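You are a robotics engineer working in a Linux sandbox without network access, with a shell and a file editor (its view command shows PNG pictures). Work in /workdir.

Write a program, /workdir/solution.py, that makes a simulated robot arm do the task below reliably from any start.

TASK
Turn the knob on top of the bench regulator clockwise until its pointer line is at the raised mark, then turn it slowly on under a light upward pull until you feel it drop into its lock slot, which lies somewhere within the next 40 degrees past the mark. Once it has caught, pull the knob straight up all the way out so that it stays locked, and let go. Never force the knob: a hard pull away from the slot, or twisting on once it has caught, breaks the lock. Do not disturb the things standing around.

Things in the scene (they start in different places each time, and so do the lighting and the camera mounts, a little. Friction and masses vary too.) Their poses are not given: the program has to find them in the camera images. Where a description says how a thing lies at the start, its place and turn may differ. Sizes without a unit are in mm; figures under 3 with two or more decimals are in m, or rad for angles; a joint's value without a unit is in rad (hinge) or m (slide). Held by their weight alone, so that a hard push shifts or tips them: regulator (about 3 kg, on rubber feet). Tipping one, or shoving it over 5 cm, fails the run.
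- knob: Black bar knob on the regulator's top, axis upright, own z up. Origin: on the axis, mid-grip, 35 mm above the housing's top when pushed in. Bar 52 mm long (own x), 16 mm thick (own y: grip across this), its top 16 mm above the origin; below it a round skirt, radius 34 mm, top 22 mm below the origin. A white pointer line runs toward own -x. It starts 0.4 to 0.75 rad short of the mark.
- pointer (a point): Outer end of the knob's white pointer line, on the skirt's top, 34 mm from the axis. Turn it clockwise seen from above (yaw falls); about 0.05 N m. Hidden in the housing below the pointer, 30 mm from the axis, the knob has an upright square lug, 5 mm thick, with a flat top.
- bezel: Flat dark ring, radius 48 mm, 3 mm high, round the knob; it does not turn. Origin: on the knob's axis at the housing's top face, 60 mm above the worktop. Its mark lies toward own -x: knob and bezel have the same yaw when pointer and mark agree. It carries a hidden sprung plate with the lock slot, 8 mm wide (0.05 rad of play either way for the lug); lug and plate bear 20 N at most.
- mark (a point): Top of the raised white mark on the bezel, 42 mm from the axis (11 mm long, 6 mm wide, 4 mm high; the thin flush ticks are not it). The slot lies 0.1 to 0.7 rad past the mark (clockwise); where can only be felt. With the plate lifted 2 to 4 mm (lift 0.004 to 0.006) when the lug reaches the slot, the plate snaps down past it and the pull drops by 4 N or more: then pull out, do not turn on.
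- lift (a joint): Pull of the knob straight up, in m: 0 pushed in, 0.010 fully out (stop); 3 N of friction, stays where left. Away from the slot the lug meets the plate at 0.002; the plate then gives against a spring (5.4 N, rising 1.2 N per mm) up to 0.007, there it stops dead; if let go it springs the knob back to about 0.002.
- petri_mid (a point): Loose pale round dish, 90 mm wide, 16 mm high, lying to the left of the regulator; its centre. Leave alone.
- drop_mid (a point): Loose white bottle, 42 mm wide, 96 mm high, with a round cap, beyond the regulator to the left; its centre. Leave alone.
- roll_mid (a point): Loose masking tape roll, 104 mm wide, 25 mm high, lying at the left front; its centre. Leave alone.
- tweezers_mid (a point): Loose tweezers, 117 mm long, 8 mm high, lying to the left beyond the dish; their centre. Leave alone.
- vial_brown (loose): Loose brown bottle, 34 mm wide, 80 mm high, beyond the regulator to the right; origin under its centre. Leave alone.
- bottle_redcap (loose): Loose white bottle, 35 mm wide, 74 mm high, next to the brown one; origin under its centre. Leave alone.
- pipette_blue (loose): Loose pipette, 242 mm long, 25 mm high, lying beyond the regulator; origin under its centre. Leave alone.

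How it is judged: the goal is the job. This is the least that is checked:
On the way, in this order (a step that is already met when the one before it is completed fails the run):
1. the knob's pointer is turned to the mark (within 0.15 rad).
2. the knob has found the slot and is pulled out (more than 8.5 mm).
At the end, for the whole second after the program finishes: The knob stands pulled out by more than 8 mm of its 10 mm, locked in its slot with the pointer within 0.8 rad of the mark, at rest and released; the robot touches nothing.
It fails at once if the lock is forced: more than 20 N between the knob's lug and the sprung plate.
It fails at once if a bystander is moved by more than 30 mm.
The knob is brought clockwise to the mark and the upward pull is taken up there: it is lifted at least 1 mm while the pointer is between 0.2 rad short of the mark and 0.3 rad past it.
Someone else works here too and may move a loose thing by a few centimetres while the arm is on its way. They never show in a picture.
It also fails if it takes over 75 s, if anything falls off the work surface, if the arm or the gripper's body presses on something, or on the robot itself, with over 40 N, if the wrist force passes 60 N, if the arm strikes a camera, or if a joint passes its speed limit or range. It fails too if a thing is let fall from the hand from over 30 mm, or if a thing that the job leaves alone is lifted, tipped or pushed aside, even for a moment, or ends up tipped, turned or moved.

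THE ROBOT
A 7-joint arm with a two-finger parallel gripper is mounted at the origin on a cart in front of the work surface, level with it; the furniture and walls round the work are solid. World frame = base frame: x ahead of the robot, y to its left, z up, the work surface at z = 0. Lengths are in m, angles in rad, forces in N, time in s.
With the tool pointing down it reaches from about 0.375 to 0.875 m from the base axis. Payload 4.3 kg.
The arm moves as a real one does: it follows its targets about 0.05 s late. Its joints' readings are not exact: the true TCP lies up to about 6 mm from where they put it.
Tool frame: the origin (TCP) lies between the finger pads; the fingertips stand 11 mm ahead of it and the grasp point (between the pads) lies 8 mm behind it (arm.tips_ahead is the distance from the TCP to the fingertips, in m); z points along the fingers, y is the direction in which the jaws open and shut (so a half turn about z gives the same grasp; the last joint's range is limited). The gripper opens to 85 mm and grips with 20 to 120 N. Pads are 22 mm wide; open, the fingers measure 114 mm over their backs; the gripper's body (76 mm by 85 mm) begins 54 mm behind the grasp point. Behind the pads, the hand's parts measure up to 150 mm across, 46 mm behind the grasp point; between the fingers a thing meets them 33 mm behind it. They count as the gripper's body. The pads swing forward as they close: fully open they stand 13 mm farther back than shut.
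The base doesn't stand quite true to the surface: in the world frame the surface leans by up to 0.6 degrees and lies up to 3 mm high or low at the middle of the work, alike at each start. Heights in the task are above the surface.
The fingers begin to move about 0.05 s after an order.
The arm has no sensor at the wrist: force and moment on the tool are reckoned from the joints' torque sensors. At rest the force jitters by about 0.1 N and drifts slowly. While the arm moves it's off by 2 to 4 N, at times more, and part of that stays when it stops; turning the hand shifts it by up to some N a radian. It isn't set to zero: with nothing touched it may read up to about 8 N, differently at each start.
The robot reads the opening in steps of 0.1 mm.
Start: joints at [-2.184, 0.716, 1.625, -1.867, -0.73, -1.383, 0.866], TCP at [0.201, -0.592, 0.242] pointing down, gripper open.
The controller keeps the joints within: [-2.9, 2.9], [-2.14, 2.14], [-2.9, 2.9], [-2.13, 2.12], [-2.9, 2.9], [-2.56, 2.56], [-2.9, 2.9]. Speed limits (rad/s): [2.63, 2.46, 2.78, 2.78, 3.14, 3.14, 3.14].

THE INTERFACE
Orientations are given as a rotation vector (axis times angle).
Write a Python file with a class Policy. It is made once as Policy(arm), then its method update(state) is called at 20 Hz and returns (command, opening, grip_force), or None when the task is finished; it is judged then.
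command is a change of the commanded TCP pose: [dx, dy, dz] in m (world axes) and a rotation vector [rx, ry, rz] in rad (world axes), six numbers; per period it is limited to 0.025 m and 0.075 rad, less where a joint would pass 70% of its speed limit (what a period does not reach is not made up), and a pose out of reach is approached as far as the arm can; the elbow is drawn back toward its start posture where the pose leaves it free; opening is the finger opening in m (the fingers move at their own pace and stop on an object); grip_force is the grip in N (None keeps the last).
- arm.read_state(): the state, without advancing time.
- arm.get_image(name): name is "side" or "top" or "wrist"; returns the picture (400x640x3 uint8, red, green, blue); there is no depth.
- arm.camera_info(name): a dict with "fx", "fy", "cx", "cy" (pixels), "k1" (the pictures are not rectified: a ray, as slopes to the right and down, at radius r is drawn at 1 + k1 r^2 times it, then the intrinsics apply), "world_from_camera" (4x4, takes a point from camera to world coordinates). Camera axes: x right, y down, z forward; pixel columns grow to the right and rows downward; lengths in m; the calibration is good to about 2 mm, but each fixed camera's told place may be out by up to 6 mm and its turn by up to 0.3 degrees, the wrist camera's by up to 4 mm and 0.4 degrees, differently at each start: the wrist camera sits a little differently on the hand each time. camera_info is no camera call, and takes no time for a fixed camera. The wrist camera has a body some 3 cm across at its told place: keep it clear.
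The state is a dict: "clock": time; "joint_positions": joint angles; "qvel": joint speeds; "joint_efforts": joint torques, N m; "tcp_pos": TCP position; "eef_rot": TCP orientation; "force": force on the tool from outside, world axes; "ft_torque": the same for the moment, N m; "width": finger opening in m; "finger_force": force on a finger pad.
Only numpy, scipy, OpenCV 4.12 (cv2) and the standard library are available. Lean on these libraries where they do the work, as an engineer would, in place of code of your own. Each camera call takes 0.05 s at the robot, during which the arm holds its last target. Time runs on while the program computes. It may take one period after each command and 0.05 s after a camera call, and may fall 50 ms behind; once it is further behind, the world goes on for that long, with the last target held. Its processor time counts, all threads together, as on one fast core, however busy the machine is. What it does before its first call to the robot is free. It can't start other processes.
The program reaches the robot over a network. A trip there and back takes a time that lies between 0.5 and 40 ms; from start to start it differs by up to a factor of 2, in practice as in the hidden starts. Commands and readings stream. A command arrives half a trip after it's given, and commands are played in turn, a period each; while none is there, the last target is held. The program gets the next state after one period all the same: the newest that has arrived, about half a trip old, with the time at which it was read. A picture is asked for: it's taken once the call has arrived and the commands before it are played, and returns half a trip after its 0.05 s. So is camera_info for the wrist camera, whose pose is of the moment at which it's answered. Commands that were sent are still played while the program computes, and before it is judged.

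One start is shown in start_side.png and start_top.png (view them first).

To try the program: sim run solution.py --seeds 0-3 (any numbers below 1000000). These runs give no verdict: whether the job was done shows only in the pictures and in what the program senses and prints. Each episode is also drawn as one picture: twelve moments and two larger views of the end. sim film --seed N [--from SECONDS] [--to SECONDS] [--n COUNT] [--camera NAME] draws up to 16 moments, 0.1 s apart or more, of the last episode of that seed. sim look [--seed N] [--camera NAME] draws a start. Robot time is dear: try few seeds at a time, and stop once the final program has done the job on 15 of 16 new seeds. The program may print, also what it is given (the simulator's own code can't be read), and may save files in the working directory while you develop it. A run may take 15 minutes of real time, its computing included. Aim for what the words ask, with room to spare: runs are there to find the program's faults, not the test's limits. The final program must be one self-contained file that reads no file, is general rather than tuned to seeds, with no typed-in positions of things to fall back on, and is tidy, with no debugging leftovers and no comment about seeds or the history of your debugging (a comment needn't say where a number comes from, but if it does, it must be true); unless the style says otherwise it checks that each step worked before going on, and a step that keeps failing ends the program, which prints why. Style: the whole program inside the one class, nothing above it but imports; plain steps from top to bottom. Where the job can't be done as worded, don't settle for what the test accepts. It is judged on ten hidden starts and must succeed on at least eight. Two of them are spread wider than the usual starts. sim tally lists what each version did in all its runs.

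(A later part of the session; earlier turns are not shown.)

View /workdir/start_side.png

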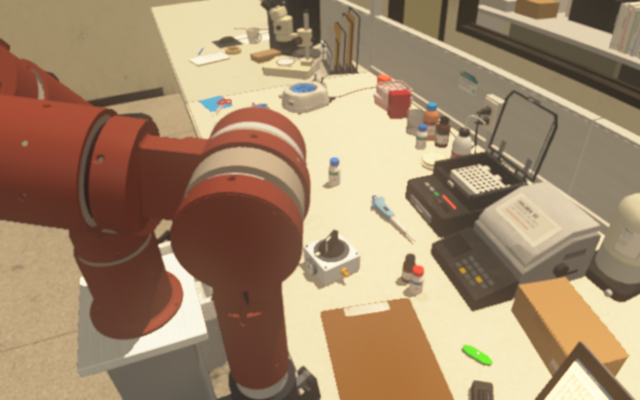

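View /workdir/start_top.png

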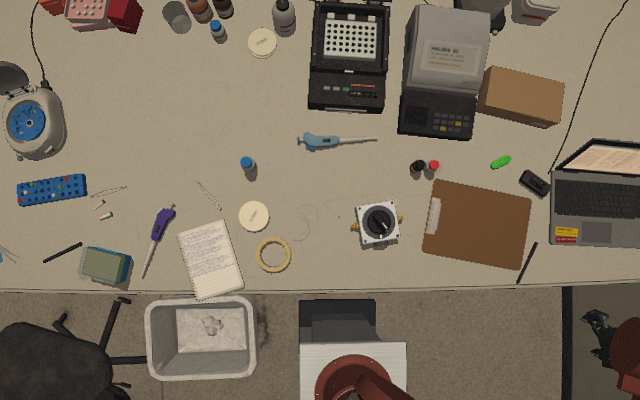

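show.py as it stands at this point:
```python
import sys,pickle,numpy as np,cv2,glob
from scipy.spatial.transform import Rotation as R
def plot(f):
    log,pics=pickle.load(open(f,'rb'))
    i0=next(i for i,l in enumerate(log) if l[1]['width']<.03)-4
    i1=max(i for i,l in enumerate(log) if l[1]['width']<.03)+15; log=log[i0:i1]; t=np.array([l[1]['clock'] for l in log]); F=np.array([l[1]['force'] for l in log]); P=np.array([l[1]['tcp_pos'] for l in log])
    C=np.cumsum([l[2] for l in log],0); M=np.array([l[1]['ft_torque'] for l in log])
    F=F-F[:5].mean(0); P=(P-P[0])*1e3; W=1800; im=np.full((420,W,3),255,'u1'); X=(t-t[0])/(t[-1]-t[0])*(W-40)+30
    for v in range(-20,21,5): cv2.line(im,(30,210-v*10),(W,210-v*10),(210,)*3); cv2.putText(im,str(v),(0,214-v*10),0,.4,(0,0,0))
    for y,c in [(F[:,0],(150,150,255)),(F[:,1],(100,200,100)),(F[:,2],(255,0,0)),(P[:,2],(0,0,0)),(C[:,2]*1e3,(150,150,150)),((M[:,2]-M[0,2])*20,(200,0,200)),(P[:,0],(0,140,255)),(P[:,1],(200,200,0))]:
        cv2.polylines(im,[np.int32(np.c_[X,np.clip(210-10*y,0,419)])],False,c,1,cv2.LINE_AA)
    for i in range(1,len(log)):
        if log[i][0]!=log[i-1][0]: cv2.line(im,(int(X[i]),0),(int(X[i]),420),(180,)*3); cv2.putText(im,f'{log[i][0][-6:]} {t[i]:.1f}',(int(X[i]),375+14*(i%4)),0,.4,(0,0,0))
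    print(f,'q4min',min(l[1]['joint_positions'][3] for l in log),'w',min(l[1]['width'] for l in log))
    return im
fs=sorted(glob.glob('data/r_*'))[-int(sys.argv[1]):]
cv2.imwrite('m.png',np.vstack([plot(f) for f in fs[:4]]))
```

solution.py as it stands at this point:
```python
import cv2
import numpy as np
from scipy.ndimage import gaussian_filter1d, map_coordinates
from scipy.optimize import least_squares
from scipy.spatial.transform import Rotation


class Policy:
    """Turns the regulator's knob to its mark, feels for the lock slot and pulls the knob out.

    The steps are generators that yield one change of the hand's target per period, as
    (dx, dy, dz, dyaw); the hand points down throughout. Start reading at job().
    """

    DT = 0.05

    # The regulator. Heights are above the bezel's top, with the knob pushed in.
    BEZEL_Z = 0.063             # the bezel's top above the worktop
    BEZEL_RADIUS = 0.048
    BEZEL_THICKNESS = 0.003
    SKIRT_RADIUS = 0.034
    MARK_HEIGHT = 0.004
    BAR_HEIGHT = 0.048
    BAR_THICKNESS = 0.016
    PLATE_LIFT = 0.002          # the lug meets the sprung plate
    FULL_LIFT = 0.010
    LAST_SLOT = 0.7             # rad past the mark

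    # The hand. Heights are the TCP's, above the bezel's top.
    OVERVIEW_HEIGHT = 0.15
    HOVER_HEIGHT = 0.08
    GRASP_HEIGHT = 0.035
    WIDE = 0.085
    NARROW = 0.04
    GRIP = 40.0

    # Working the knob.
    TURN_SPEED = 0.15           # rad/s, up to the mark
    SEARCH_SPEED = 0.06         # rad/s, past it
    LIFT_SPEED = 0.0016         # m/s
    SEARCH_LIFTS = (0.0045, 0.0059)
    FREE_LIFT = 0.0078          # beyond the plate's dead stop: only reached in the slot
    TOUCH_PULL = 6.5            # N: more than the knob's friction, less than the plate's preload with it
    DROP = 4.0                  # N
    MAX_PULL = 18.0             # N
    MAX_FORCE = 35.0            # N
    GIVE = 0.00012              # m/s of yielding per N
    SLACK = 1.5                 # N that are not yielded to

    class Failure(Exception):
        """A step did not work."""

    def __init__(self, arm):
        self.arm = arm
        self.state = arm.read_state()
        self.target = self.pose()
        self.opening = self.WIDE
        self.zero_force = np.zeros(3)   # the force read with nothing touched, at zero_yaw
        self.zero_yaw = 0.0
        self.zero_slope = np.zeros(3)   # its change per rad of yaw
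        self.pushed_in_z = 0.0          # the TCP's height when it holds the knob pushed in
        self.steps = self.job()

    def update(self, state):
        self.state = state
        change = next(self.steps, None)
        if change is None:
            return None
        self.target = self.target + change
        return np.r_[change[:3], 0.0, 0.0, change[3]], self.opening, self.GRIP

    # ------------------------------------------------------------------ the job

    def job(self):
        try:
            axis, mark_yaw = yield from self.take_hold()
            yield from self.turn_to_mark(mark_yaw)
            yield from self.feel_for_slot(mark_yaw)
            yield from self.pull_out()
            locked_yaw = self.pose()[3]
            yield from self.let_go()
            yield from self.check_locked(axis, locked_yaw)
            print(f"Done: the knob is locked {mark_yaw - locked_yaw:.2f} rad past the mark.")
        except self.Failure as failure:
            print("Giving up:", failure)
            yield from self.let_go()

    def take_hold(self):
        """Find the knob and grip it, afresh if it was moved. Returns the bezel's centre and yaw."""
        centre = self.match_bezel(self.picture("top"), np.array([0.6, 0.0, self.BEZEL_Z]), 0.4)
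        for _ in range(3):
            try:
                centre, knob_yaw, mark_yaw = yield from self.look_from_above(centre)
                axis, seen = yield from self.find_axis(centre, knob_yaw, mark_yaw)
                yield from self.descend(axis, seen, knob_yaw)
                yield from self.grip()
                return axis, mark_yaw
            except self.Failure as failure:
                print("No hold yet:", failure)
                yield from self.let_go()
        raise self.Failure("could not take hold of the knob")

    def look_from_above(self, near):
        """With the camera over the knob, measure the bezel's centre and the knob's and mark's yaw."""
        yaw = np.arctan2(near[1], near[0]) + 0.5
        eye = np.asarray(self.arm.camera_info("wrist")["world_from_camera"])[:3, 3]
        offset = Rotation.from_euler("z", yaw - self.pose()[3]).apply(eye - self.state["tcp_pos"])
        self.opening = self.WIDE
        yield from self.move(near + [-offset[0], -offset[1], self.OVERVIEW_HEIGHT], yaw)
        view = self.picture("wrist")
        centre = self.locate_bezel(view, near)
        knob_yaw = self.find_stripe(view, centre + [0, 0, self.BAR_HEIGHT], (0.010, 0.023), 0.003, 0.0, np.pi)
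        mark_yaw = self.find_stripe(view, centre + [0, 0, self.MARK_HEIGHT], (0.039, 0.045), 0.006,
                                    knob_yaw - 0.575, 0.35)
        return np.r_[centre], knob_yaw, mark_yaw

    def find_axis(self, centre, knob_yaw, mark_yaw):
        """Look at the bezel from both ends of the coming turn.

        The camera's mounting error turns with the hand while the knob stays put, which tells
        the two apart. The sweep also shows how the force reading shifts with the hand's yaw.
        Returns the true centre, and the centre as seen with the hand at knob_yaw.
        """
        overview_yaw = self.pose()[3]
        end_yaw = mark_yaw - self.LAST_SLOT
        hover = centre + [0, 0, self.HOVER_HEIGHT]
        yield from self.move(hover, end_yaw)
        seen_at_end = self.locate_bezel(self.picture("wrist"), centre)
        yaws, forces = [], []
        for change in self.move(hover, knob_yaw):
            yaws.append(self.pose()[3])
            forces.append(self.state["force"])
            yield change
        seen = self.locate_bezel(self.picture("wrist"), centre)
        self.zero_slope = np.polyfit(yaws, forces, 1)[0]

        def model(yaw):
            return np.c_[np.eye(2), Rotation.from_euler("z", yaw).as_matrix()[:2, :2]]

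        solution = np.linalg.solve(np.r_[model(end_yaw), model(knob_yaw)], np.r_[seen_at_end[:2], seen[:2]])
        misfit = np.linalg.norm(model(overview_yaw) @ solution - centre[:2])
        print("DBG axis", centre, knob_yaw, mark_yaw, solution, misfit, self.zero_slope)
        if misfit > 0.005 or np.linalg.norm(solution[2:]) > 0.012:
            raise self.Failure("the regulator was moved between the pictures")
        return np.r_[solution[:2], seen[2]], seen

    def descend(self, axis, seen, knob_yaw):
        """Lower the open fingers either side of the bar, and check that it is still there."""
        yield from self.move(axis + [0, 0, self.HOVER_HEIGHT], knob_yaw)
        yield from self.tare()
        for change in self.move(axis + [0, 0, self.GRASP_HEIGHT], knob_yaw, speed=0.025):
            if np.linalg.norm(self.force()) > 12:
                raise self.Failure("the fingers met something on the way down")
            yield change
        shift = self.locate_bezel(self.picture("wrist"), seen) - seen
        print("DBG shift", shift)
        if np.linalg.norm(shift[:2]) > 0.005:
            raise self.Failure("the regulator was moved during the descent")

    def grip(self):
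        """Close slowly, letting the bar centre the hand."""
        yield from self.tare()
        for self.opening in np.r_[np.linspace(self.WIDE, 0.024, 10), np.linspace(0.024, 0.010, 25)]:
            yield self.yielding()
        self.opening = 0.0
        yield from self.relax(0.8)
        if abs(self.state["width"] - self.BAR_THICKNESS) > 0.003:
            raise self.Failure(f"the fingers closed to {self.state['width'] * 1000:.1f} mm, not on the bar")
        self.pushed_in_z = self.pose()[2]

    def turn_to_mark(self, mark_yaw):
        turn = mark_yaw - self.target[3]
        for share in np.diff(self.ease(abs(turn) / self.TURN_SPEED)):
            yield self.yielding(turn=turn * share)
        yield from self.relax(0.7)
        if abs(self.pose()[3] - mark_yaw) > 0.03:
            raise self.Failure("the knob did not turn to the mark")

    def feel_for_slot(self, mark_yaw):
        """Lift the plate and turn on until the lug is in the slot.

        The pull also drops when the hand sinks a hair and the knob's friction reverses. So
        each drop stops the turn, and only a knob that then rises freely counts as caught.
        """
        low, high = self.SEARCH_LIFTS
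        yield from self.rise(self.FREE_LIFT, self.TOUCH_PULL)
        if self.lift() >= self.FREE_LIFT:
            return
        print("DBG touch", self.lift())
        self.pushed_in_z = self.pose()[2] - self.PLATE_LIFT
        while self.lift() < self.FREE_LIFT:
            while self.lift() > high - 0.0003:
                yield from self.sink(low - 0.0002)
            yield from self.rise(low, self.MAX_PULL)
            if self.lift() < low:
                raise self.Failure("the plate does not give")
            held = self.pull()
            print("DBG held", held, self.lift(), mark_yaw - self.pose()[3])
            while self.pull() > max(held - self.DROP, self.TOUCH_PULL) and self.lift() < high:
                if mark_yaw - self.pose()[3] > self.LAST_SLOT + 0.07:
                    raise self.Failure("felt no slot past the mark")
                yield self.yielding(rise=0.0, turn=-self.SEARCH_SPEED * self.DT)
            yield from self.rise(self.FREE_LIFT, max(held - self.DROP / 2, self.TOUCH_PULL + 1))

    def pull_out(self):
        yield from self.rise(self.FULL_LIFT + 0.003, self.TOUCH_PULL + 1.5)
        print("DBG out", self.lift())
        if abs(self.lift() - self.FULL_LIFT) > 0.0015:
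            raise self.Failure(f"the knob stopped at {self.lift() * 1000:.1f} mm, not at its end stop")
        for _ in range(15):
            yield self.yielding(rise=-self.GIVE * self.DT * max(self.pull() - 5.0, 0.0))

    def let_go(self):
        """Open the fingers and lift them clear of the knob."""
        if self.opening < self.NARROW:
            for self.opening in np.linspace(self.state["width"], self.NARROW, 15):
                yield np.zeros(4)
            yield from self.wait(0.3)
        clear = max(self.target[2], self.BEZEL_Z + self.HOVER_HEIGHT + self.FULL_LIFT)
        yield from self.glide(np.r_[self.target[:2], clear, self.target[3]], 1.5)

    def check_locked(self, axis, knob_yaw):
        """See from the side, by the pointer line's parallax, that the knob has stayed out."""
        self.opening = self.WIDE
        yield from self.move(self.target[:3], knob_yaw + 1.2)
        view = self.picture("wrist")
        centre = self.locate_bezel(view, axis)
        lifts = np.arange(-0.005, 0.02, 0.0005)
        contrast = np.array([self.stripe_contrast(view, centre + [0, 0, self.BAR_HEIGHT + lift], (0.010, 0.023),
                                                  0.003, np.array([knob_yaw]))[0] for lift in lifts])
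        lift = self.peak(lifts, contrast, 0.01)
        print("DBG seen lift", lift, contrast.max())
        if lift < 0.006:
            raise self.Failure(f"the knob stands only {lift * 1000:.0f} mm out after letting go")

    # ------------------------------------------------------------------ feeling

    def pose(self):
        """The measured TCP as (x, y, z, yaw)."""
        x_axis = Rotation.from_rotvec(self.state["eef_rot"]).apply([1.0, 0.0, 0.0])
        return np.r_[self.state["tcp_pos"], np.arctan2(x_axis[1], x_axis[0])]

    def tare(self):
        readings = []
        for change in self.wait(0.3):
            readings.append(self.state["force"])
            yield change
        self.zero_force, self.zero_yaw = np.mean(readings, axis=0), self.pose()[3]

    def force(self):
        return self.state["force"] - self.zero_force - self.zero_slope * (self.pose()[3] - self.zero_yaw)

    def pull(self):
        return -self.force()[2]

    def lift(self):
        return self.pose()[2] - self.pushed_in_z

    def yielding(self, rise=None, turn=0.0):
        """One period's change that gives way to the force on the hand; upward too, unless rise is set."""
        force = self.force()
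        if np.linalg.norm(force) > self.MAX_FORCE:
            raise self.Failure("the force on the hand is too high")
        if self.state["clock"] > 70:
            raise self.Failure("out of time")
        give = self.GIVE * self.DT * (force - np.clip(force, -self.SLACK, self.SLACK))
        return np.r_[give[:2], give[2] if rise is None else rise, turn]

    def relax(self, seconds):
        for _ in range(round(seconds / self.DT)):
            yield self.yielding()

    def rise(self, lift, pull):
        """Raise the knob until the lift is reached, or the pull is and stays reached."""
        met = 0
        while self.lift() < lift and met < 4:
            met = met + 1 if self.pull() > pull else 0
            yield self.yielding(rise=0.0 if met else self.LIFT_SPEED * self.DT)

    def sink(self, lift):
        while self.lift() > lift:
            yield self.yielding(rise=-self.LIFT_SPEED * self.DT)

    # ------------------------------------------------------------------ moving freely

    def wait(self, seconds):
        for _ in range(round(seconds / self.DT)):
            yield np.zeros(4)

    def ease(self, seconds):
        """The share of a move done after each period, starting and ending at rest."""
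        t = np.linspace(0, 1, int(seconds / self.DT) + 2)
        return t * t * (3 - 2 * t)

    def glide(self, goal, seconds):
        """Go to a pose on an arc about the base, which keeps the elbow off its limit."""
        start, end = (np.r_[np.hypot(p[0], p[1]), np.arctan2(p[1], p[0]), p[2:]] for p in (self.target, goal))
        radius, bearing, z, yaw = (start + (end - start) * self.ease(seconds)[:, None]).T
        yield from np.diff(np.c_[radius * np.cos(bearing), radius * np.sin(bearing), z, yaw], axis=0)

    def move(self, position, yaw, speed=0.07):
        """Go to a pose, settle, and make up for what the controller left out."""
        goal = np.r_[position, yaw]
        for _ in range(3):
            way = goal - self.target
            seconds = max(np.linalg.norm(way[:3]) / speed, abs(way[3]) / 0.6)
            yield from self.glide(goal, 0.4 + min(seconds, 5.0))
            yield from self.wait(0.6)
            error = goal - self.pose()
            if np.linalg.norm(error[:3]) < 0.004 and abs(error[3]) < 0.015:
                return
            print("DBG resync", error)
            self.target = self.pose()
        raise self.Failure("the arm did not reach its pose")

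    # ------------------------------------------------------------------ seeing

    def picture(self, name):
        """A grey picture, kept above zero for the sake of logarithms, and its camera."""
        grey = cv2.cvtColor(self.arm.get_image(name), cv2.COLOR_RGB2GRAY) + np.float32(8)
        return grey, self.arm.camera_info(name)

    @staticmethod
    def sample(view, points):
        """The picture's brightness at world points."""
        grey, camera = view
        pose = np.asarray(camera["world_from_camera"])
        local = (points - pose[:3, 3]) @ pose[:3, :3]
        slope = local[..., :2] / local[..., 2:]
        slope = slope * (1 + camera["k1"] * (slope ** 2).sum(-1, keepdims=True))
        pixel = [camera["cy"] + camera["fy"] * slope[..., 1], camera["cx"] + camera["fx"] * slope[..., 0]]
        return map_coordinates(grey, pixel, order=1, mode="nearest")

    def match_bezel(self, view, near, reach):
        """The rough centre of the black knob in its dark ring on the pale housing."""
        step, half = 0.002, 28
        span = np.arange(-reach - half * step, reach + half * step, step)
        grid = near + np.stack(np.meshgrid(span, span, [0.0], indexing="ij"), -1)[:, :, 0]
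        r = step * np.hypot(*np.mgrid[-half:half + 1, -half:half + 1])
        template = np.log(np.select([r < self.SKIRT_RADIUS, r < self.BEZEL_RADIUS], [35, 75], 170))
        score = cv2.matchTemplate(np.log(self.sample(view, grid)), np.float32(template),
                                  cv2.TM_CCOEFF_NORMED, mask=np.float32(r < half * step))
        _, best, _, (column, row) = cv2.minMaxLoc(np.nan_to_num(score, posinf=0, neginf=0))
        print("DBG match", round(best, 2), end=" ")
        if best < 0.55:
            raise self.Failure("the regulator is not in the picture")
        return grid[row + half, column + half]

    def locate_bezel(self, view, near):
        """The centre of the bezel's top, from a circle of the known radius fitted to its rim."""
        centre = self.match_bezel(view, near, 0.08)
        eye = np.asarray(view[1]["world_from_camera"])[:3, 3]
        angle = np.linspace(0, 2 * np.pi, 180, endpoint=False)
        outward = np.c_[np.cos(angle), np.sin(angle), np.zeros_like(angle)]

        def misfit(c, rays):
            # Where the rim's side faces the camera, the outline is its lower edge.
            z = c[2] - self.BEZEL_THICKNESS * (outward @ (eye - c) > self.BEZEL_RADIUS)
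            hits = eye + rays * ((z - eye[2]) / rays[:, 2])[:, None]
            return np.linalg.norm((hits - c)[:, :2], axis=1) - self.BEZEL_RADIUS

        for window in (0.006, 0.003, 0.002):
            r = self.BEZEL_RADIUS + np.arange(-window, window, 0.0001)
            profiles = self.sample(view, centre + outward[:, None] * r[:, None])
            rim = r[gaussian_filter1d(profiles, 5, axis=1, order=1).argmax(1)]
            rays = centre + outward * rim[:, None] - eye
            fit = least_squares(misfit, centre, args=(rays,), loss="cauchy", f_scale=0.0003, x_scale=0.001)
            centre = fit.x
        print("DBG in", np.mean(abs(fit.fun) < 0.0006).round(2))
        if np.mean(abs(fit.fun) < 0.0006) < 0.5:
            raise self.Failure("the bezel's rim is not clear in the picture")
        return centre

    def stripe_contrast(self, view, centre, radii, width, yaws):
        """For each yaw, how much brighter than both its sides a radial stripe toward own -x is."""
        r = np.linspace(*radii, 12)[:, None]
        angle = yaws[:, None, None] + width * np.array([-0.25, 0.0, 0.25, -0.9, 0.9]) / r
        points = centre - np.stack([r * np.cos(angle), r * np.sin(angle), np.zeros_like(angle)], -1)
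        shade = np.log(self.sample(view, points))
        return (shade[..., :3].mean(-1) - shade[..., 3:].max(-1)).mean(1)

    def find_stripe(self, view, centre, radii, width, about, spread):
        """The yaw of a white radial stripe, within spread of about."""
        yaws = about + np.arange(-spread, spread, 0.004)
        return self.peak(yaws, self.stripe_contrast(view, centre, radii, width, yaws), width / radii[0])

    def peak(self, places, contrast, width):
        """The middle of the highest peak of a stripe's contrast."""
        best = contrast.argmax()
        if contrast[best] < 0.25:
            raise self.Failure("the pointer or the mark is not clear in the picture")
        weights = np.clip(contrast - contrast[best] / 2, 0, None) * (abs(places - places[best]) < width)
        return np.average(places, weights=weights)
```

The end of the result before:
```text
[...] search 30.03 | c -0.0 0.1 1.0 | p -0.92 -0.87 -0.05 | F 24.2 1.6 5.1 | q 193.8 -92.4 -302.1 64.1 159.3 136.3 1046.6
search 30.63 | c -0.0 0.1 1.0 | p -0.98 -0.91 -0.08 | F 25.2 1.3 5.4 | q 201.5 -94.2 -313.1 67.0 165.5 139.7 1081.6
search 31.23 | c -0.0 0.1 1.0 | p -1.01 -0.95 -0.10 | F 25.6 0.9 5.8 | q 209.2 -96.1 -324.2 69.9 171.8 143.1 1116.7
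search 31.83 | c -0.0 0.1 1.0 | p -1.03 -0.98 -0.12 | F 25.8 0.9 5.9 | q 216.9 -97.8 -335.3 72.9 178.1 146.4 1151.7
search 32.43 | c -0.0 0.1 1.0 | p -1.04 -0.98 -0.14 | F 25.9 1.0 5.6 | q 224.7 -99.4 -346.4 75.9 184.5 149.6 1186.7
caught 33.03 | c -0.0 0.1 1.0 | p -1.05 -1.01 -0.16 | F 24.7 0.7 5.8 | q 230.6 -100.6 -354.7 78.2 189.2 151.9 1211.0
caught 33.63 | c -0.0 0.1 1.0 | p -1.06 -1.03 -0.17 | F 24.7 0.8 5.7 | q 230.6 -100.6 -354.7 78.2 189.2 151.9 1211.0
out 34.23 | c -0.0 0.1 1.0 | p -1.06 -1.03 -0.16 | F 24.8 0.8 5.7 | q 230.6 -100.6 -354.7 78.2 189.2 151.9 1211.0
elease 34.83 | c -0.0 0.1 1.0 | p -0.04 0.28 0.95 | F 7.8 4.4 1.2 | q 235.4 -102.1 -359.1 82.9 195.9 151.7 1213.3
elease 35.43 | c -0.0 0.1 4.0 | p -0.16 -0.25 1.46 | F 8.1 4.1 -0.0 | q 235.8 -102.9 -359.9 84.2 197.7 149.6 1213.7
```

```bash
cd /workdir; python3 - <<'E'
s=open('solution.py').read()
def rep(a,b):
    global s
    assert s.count(a)==1,a
    s=s.replace(a,b)
rep('''    SEARCH_LIFTS = (0.0045, 0.0059)
''','''    CREEP_SPEED = 0.0006        # m/s, up to the end stop
    SEARCH_LIFT = 0.0043
    HIGHEST_SEARCH_LIFT = 0.0061
''')
rep("TOUCH_PULL = 6.5 ","TOUCH_PULL = 8.0 ")
rep("SLACK = 1.5 ","SLACK = 5.0 ")
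rep("DROP = 4.0 ","DROP = 4.5 ")
rep("return np.r_[centre], knob","return centre, knob")
rep('''        seen_at_end = self.locate_bezel(self.picture("wrist"), centre)
''','''        seen_at_end = self.locate_bezel(self.picture("wrist"), centre)
        if np.linalg.norm((seen_at_end - centre)[:2]) > 0.013:
            raise self.Failure("the regulator was moved between the pictures")
''')
rep('''        yield from self.move(axis + [0, 0, self.HOVER_HEIGHT], knob_yaw)
        yield from self.tare()
        for change in self.move(axis + [0, 0, self.GRASP_HEIGHT], knob_yaw, speed=0.025):
''','''        yield from self.tare()
        for change in self.move(axis + [0, 0, self.GRASP_HEIGHT - 0.004], knob_yaw + 0.15, speed=0.03):
''')
rep('''during the descent")
''','''during the descent")
        # The joints stick when they reverse, so arrive the way the work goes on: up and clockwise.
        yield from self.glide(np.r_[axis + [0, 0, self.GRASP_HEIGHT], knob_yaw], 1.3)
''')
rep("np.linspace(0.024, 0.010, 25)","np.linspace(0.024, 0.010, 15)")
rep("self.relax(0.8)","self.relax(0.5)")
rep("self.relax(0.7)","self.relax(0.3)")
a=s.index("        low, high = self.SEARCH_LIFTS"); b=s.index("    def let_go")
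s=s[:a]+'''        yield from self.rise(self.FREE_LIFT, self.TOUCH_PULL)
        if self.lift() >= self.FREE_LIFT:
            return
        print("DBG touch", self.lift())
        self.pushed_in_z = self.pose()[2] - self.PLATE_LIFT
        while self.lift() < self.FREE_LIFT:
            if self.lift() >= self.HIGHEST_SEARCH_LIFT:
                yield from self.sink(self.HIGHEST_SEARCH_LIFT - 0.001)
            yield from self.rise(self.SEARCH_LIFT, self.MAX_PULL)
            if self.lift() < self.SEARCH_LIFT:
                raise self.Failure("the plate does not give")
            held = self.pull()
            print("DBG held", held, self.lift(), mark_yaw - self.pose()[3])
            while self.pull() > max(held - self.DROP, self.TOUCH_PULL) and self.lift() < self.HIGHEST_SEARCH_LIFT:
                if mark_yaw - self.pose()[3] > self.LAST_SLOT + 0.07:
                    raise self.Failure("felt no slot past the mark")
                yield self.yielding(rise=0.0, turn=-self.SEARCH_SPEED * self.DT)
            yield from self.rise(self.FREE_LIFT, max(held - self.DROP / 2, self.TOUCH_PULL + 1))

    def pull_out(self):
        yield from self.rise(self.FULL_LIFT - 0.001, self.TOUCH_PULL + 1)
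        yield from self.rise(self.FULL_LIFT + 0.003, self.TOUCH_PULL + 1, self.CREEP_SPEED)
        print("DBG out", self.lift())
        if abs(self.lift() - self.FULL_LIFT) > 0.0015:
            raise self.Failure(f"the knob stopped at {self.lift() * 1000:.1f} mm, not at its end stop")

'''+s[b:]
rep("give[2] if rise is None","max(give[2], 0.0) if rise is None")
rep("def rise(self, lift, pull):","def rise(self, lift, pull, speed=LIFT_SPEED):")
rep("0.0 if met else self.LIFT_SPEED * self.DT","0.0 if met else speed * self.DT")
rep('print("DBG seen lift", lift, contrast.max())','print("DBG seen lift", lift, contrast.max(), "centre", centre)')
rep('''        print("DBG match", round(best, 2), end=" ")\n''','''        if best < 0.75: print("DBG match", best)\n''')
rep('''        print("DBG in", np.mean(abs(fit.fun) < 0.0006).round(2))''','''        if np.mean(abs(fit.fun) < 0.0006) < 0.8: print("DBG in", np.mean(abs(fit.fun) < 0.0006).round(2))''')
open('solution.py','w').write(s)
E
cat solution.py wrap.txt > dev.py; sim run dev.py --seeds 0-2;sim run dev.py --seeds 15; python3 show.py 4
```

View /workdir/m.png

```text
seed 0: ran (48.64 s, 0.05 s of it while the program computed)
  peaks (forces smoothed over 0.04 s; joint_speed as a share of its limit): {'wrist_N': 15.93, 'joint_speed': 0.27}
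  printed:
    DBG axis [0.5683 0.0306 0.0605] 0.28899101947894756 -0.3517976798356769 [ 0.5704  0.0322 -0.0026 -0.0004] 0.00015238529817454484 [-4.5962 -3.4401 -0.3412]
    DBG shift [ 0.0003 -0.0006  0.0005]
    DBG touch 0.0022619845378560044
    DBG held 11.895664084810193 0.00433020118467585 -0.0010443951086366865
    DBG held 10.93531574047102 0.004987925298417406 0.2642037050867956
    DBG held 10.685072385259915 0.005111381288365122 0.27370637275753407
    DBG out 0.009540462324383131
    DBG seen lift 0.011453764384142159 1.5972362 centre [0.5679 0.0316 0.0611]
    Done: the knob is locked 0.58 rad past the mark.
    /workdir/data/r_1799219006.851.pk
seed 1: ran (40.95 s, 0.07 s of it while the program computed)
  peaks (forces smoothed over 0.04 s; joint_speed as a share of its limit): {'wrist_N': 24.81, 'joint_speed': 0.22}
  printed:
    DBG axis [0.6157 0.2158 0.061 ] 0.8062276392533262 0.31010615923152823 [ 0.6197  0.2152 -0.0025  0.0037] 0.0003977407146902261 [-1.7658  2.8937 -0.8006]
    DBG shift [ 0.0001 -0.0008  0.0006]
    DBG touch 0.0024062991317592985
    DBG held 12.80825394492521 0.0043661710346286214 0.0033458274850931002
    DBG held 14.856326210623603 0.0047725754715727126 0.14881671948885872
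    DBG out 0.009889681703259323
    DBG seen lift 0.011070937808393749 1.4186882 centre [0.6165 0.215  0.0609]
    Done: the knob is locked 0.28 rad past the mark.
    /workdir/data/r_1799218998.305.pk
seed 2: ran (54.62 s, 0.05 s of it while the program computed)
  peaks (forces smoothed over 0.04 s; joint_speed as a share of its limit): {'wrist_N': 15.69, 'joint_speed': 0.27}; upsets: ['regulator was moved 19 mm at 7.3 s']
  printed:
    No hold yet: the regulator was moved between the pictures
    DBG axis [0.5829 0.0232 0.0588] 0.36387160538887137 -0.27780480240966754 [ 0.5855  0.0257 -0.0033  0.0002] 0.0009473354701404624 [-0.6706  1.3397 -0.1367]
    DBG shift [ 0.0001 -0.0003  0.0002]
    DBG touch 0.002129695779510374
    DBG held 12.839987922238297 0.00439785128664652 0.0004444457343851793
    DBG out 0.009599979013958315
    DBG seen lift 0.011360166456412352 1.7093601 centre [0.5831 0.0256 0.0595]
    Done: the knob is locked 0.47 rad past the mark.
    /workdir/data/r_1799219013.608.pk
seed 0 drawn, picture: /workdir/pics/film_16_0.png
seed 1 drawn, picture: /workdir/pics/film_16_1.png
seed 2 drawn, picture: /workdir/pics/film_16_2.png
3 run
seed 15: ran (44.37 s, 0.05 s of it while the program computed)
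  peaks (forces smoothed over 0.04 s; joint_speed as a share of its limit): {'wrist_N': 16.38, 'joint_speed': 0.47}
  printed:
    DBG axis [0.4686 0.0436 0.0603] 0.26531531437163874 -0.28989309632612037 [ 0.4718  0.04   -0.0003  0.0048] 0.0003784923545745567 [-1.6103 -1.6017  0.8809]
    DBG shift [-0.0003 -0.0003  0.0005]
    DBG touch 0.002389165669729104
    DBG held 11.38393078001637 0.004311733099466364 0.0004455585845482557
    DBG held 5.655243171318383 0.0050576108283021115 0.06384626754948453
    DBG held 11.67468380282315 0.005360649638490797 0.06375461843256836
    DBG out 0.009738717225637586
    DBG seen lift 0.009134597856612693 1.0143222 centre [0.4679 0.0432 0.0613]
    Done: the knob is locked 0.12 rad past the mark.
    /workdir/data/r_1799219065.600.pk
seed 15 drawn, picture: /workdir/pics/film_17_15.png
1 run
data/r_1799218998.305.pk q4min -1.895805723397188 w 0.01521
data/r_1799219006.851.pk q4min -2.073155526468819 w 0.01521
data/r_1799219013.608.pk q4min -2.050315752601074 w 0.01521
data/r_1799219065.600.pk q4min -2.077975365159555 w 0.015093
```

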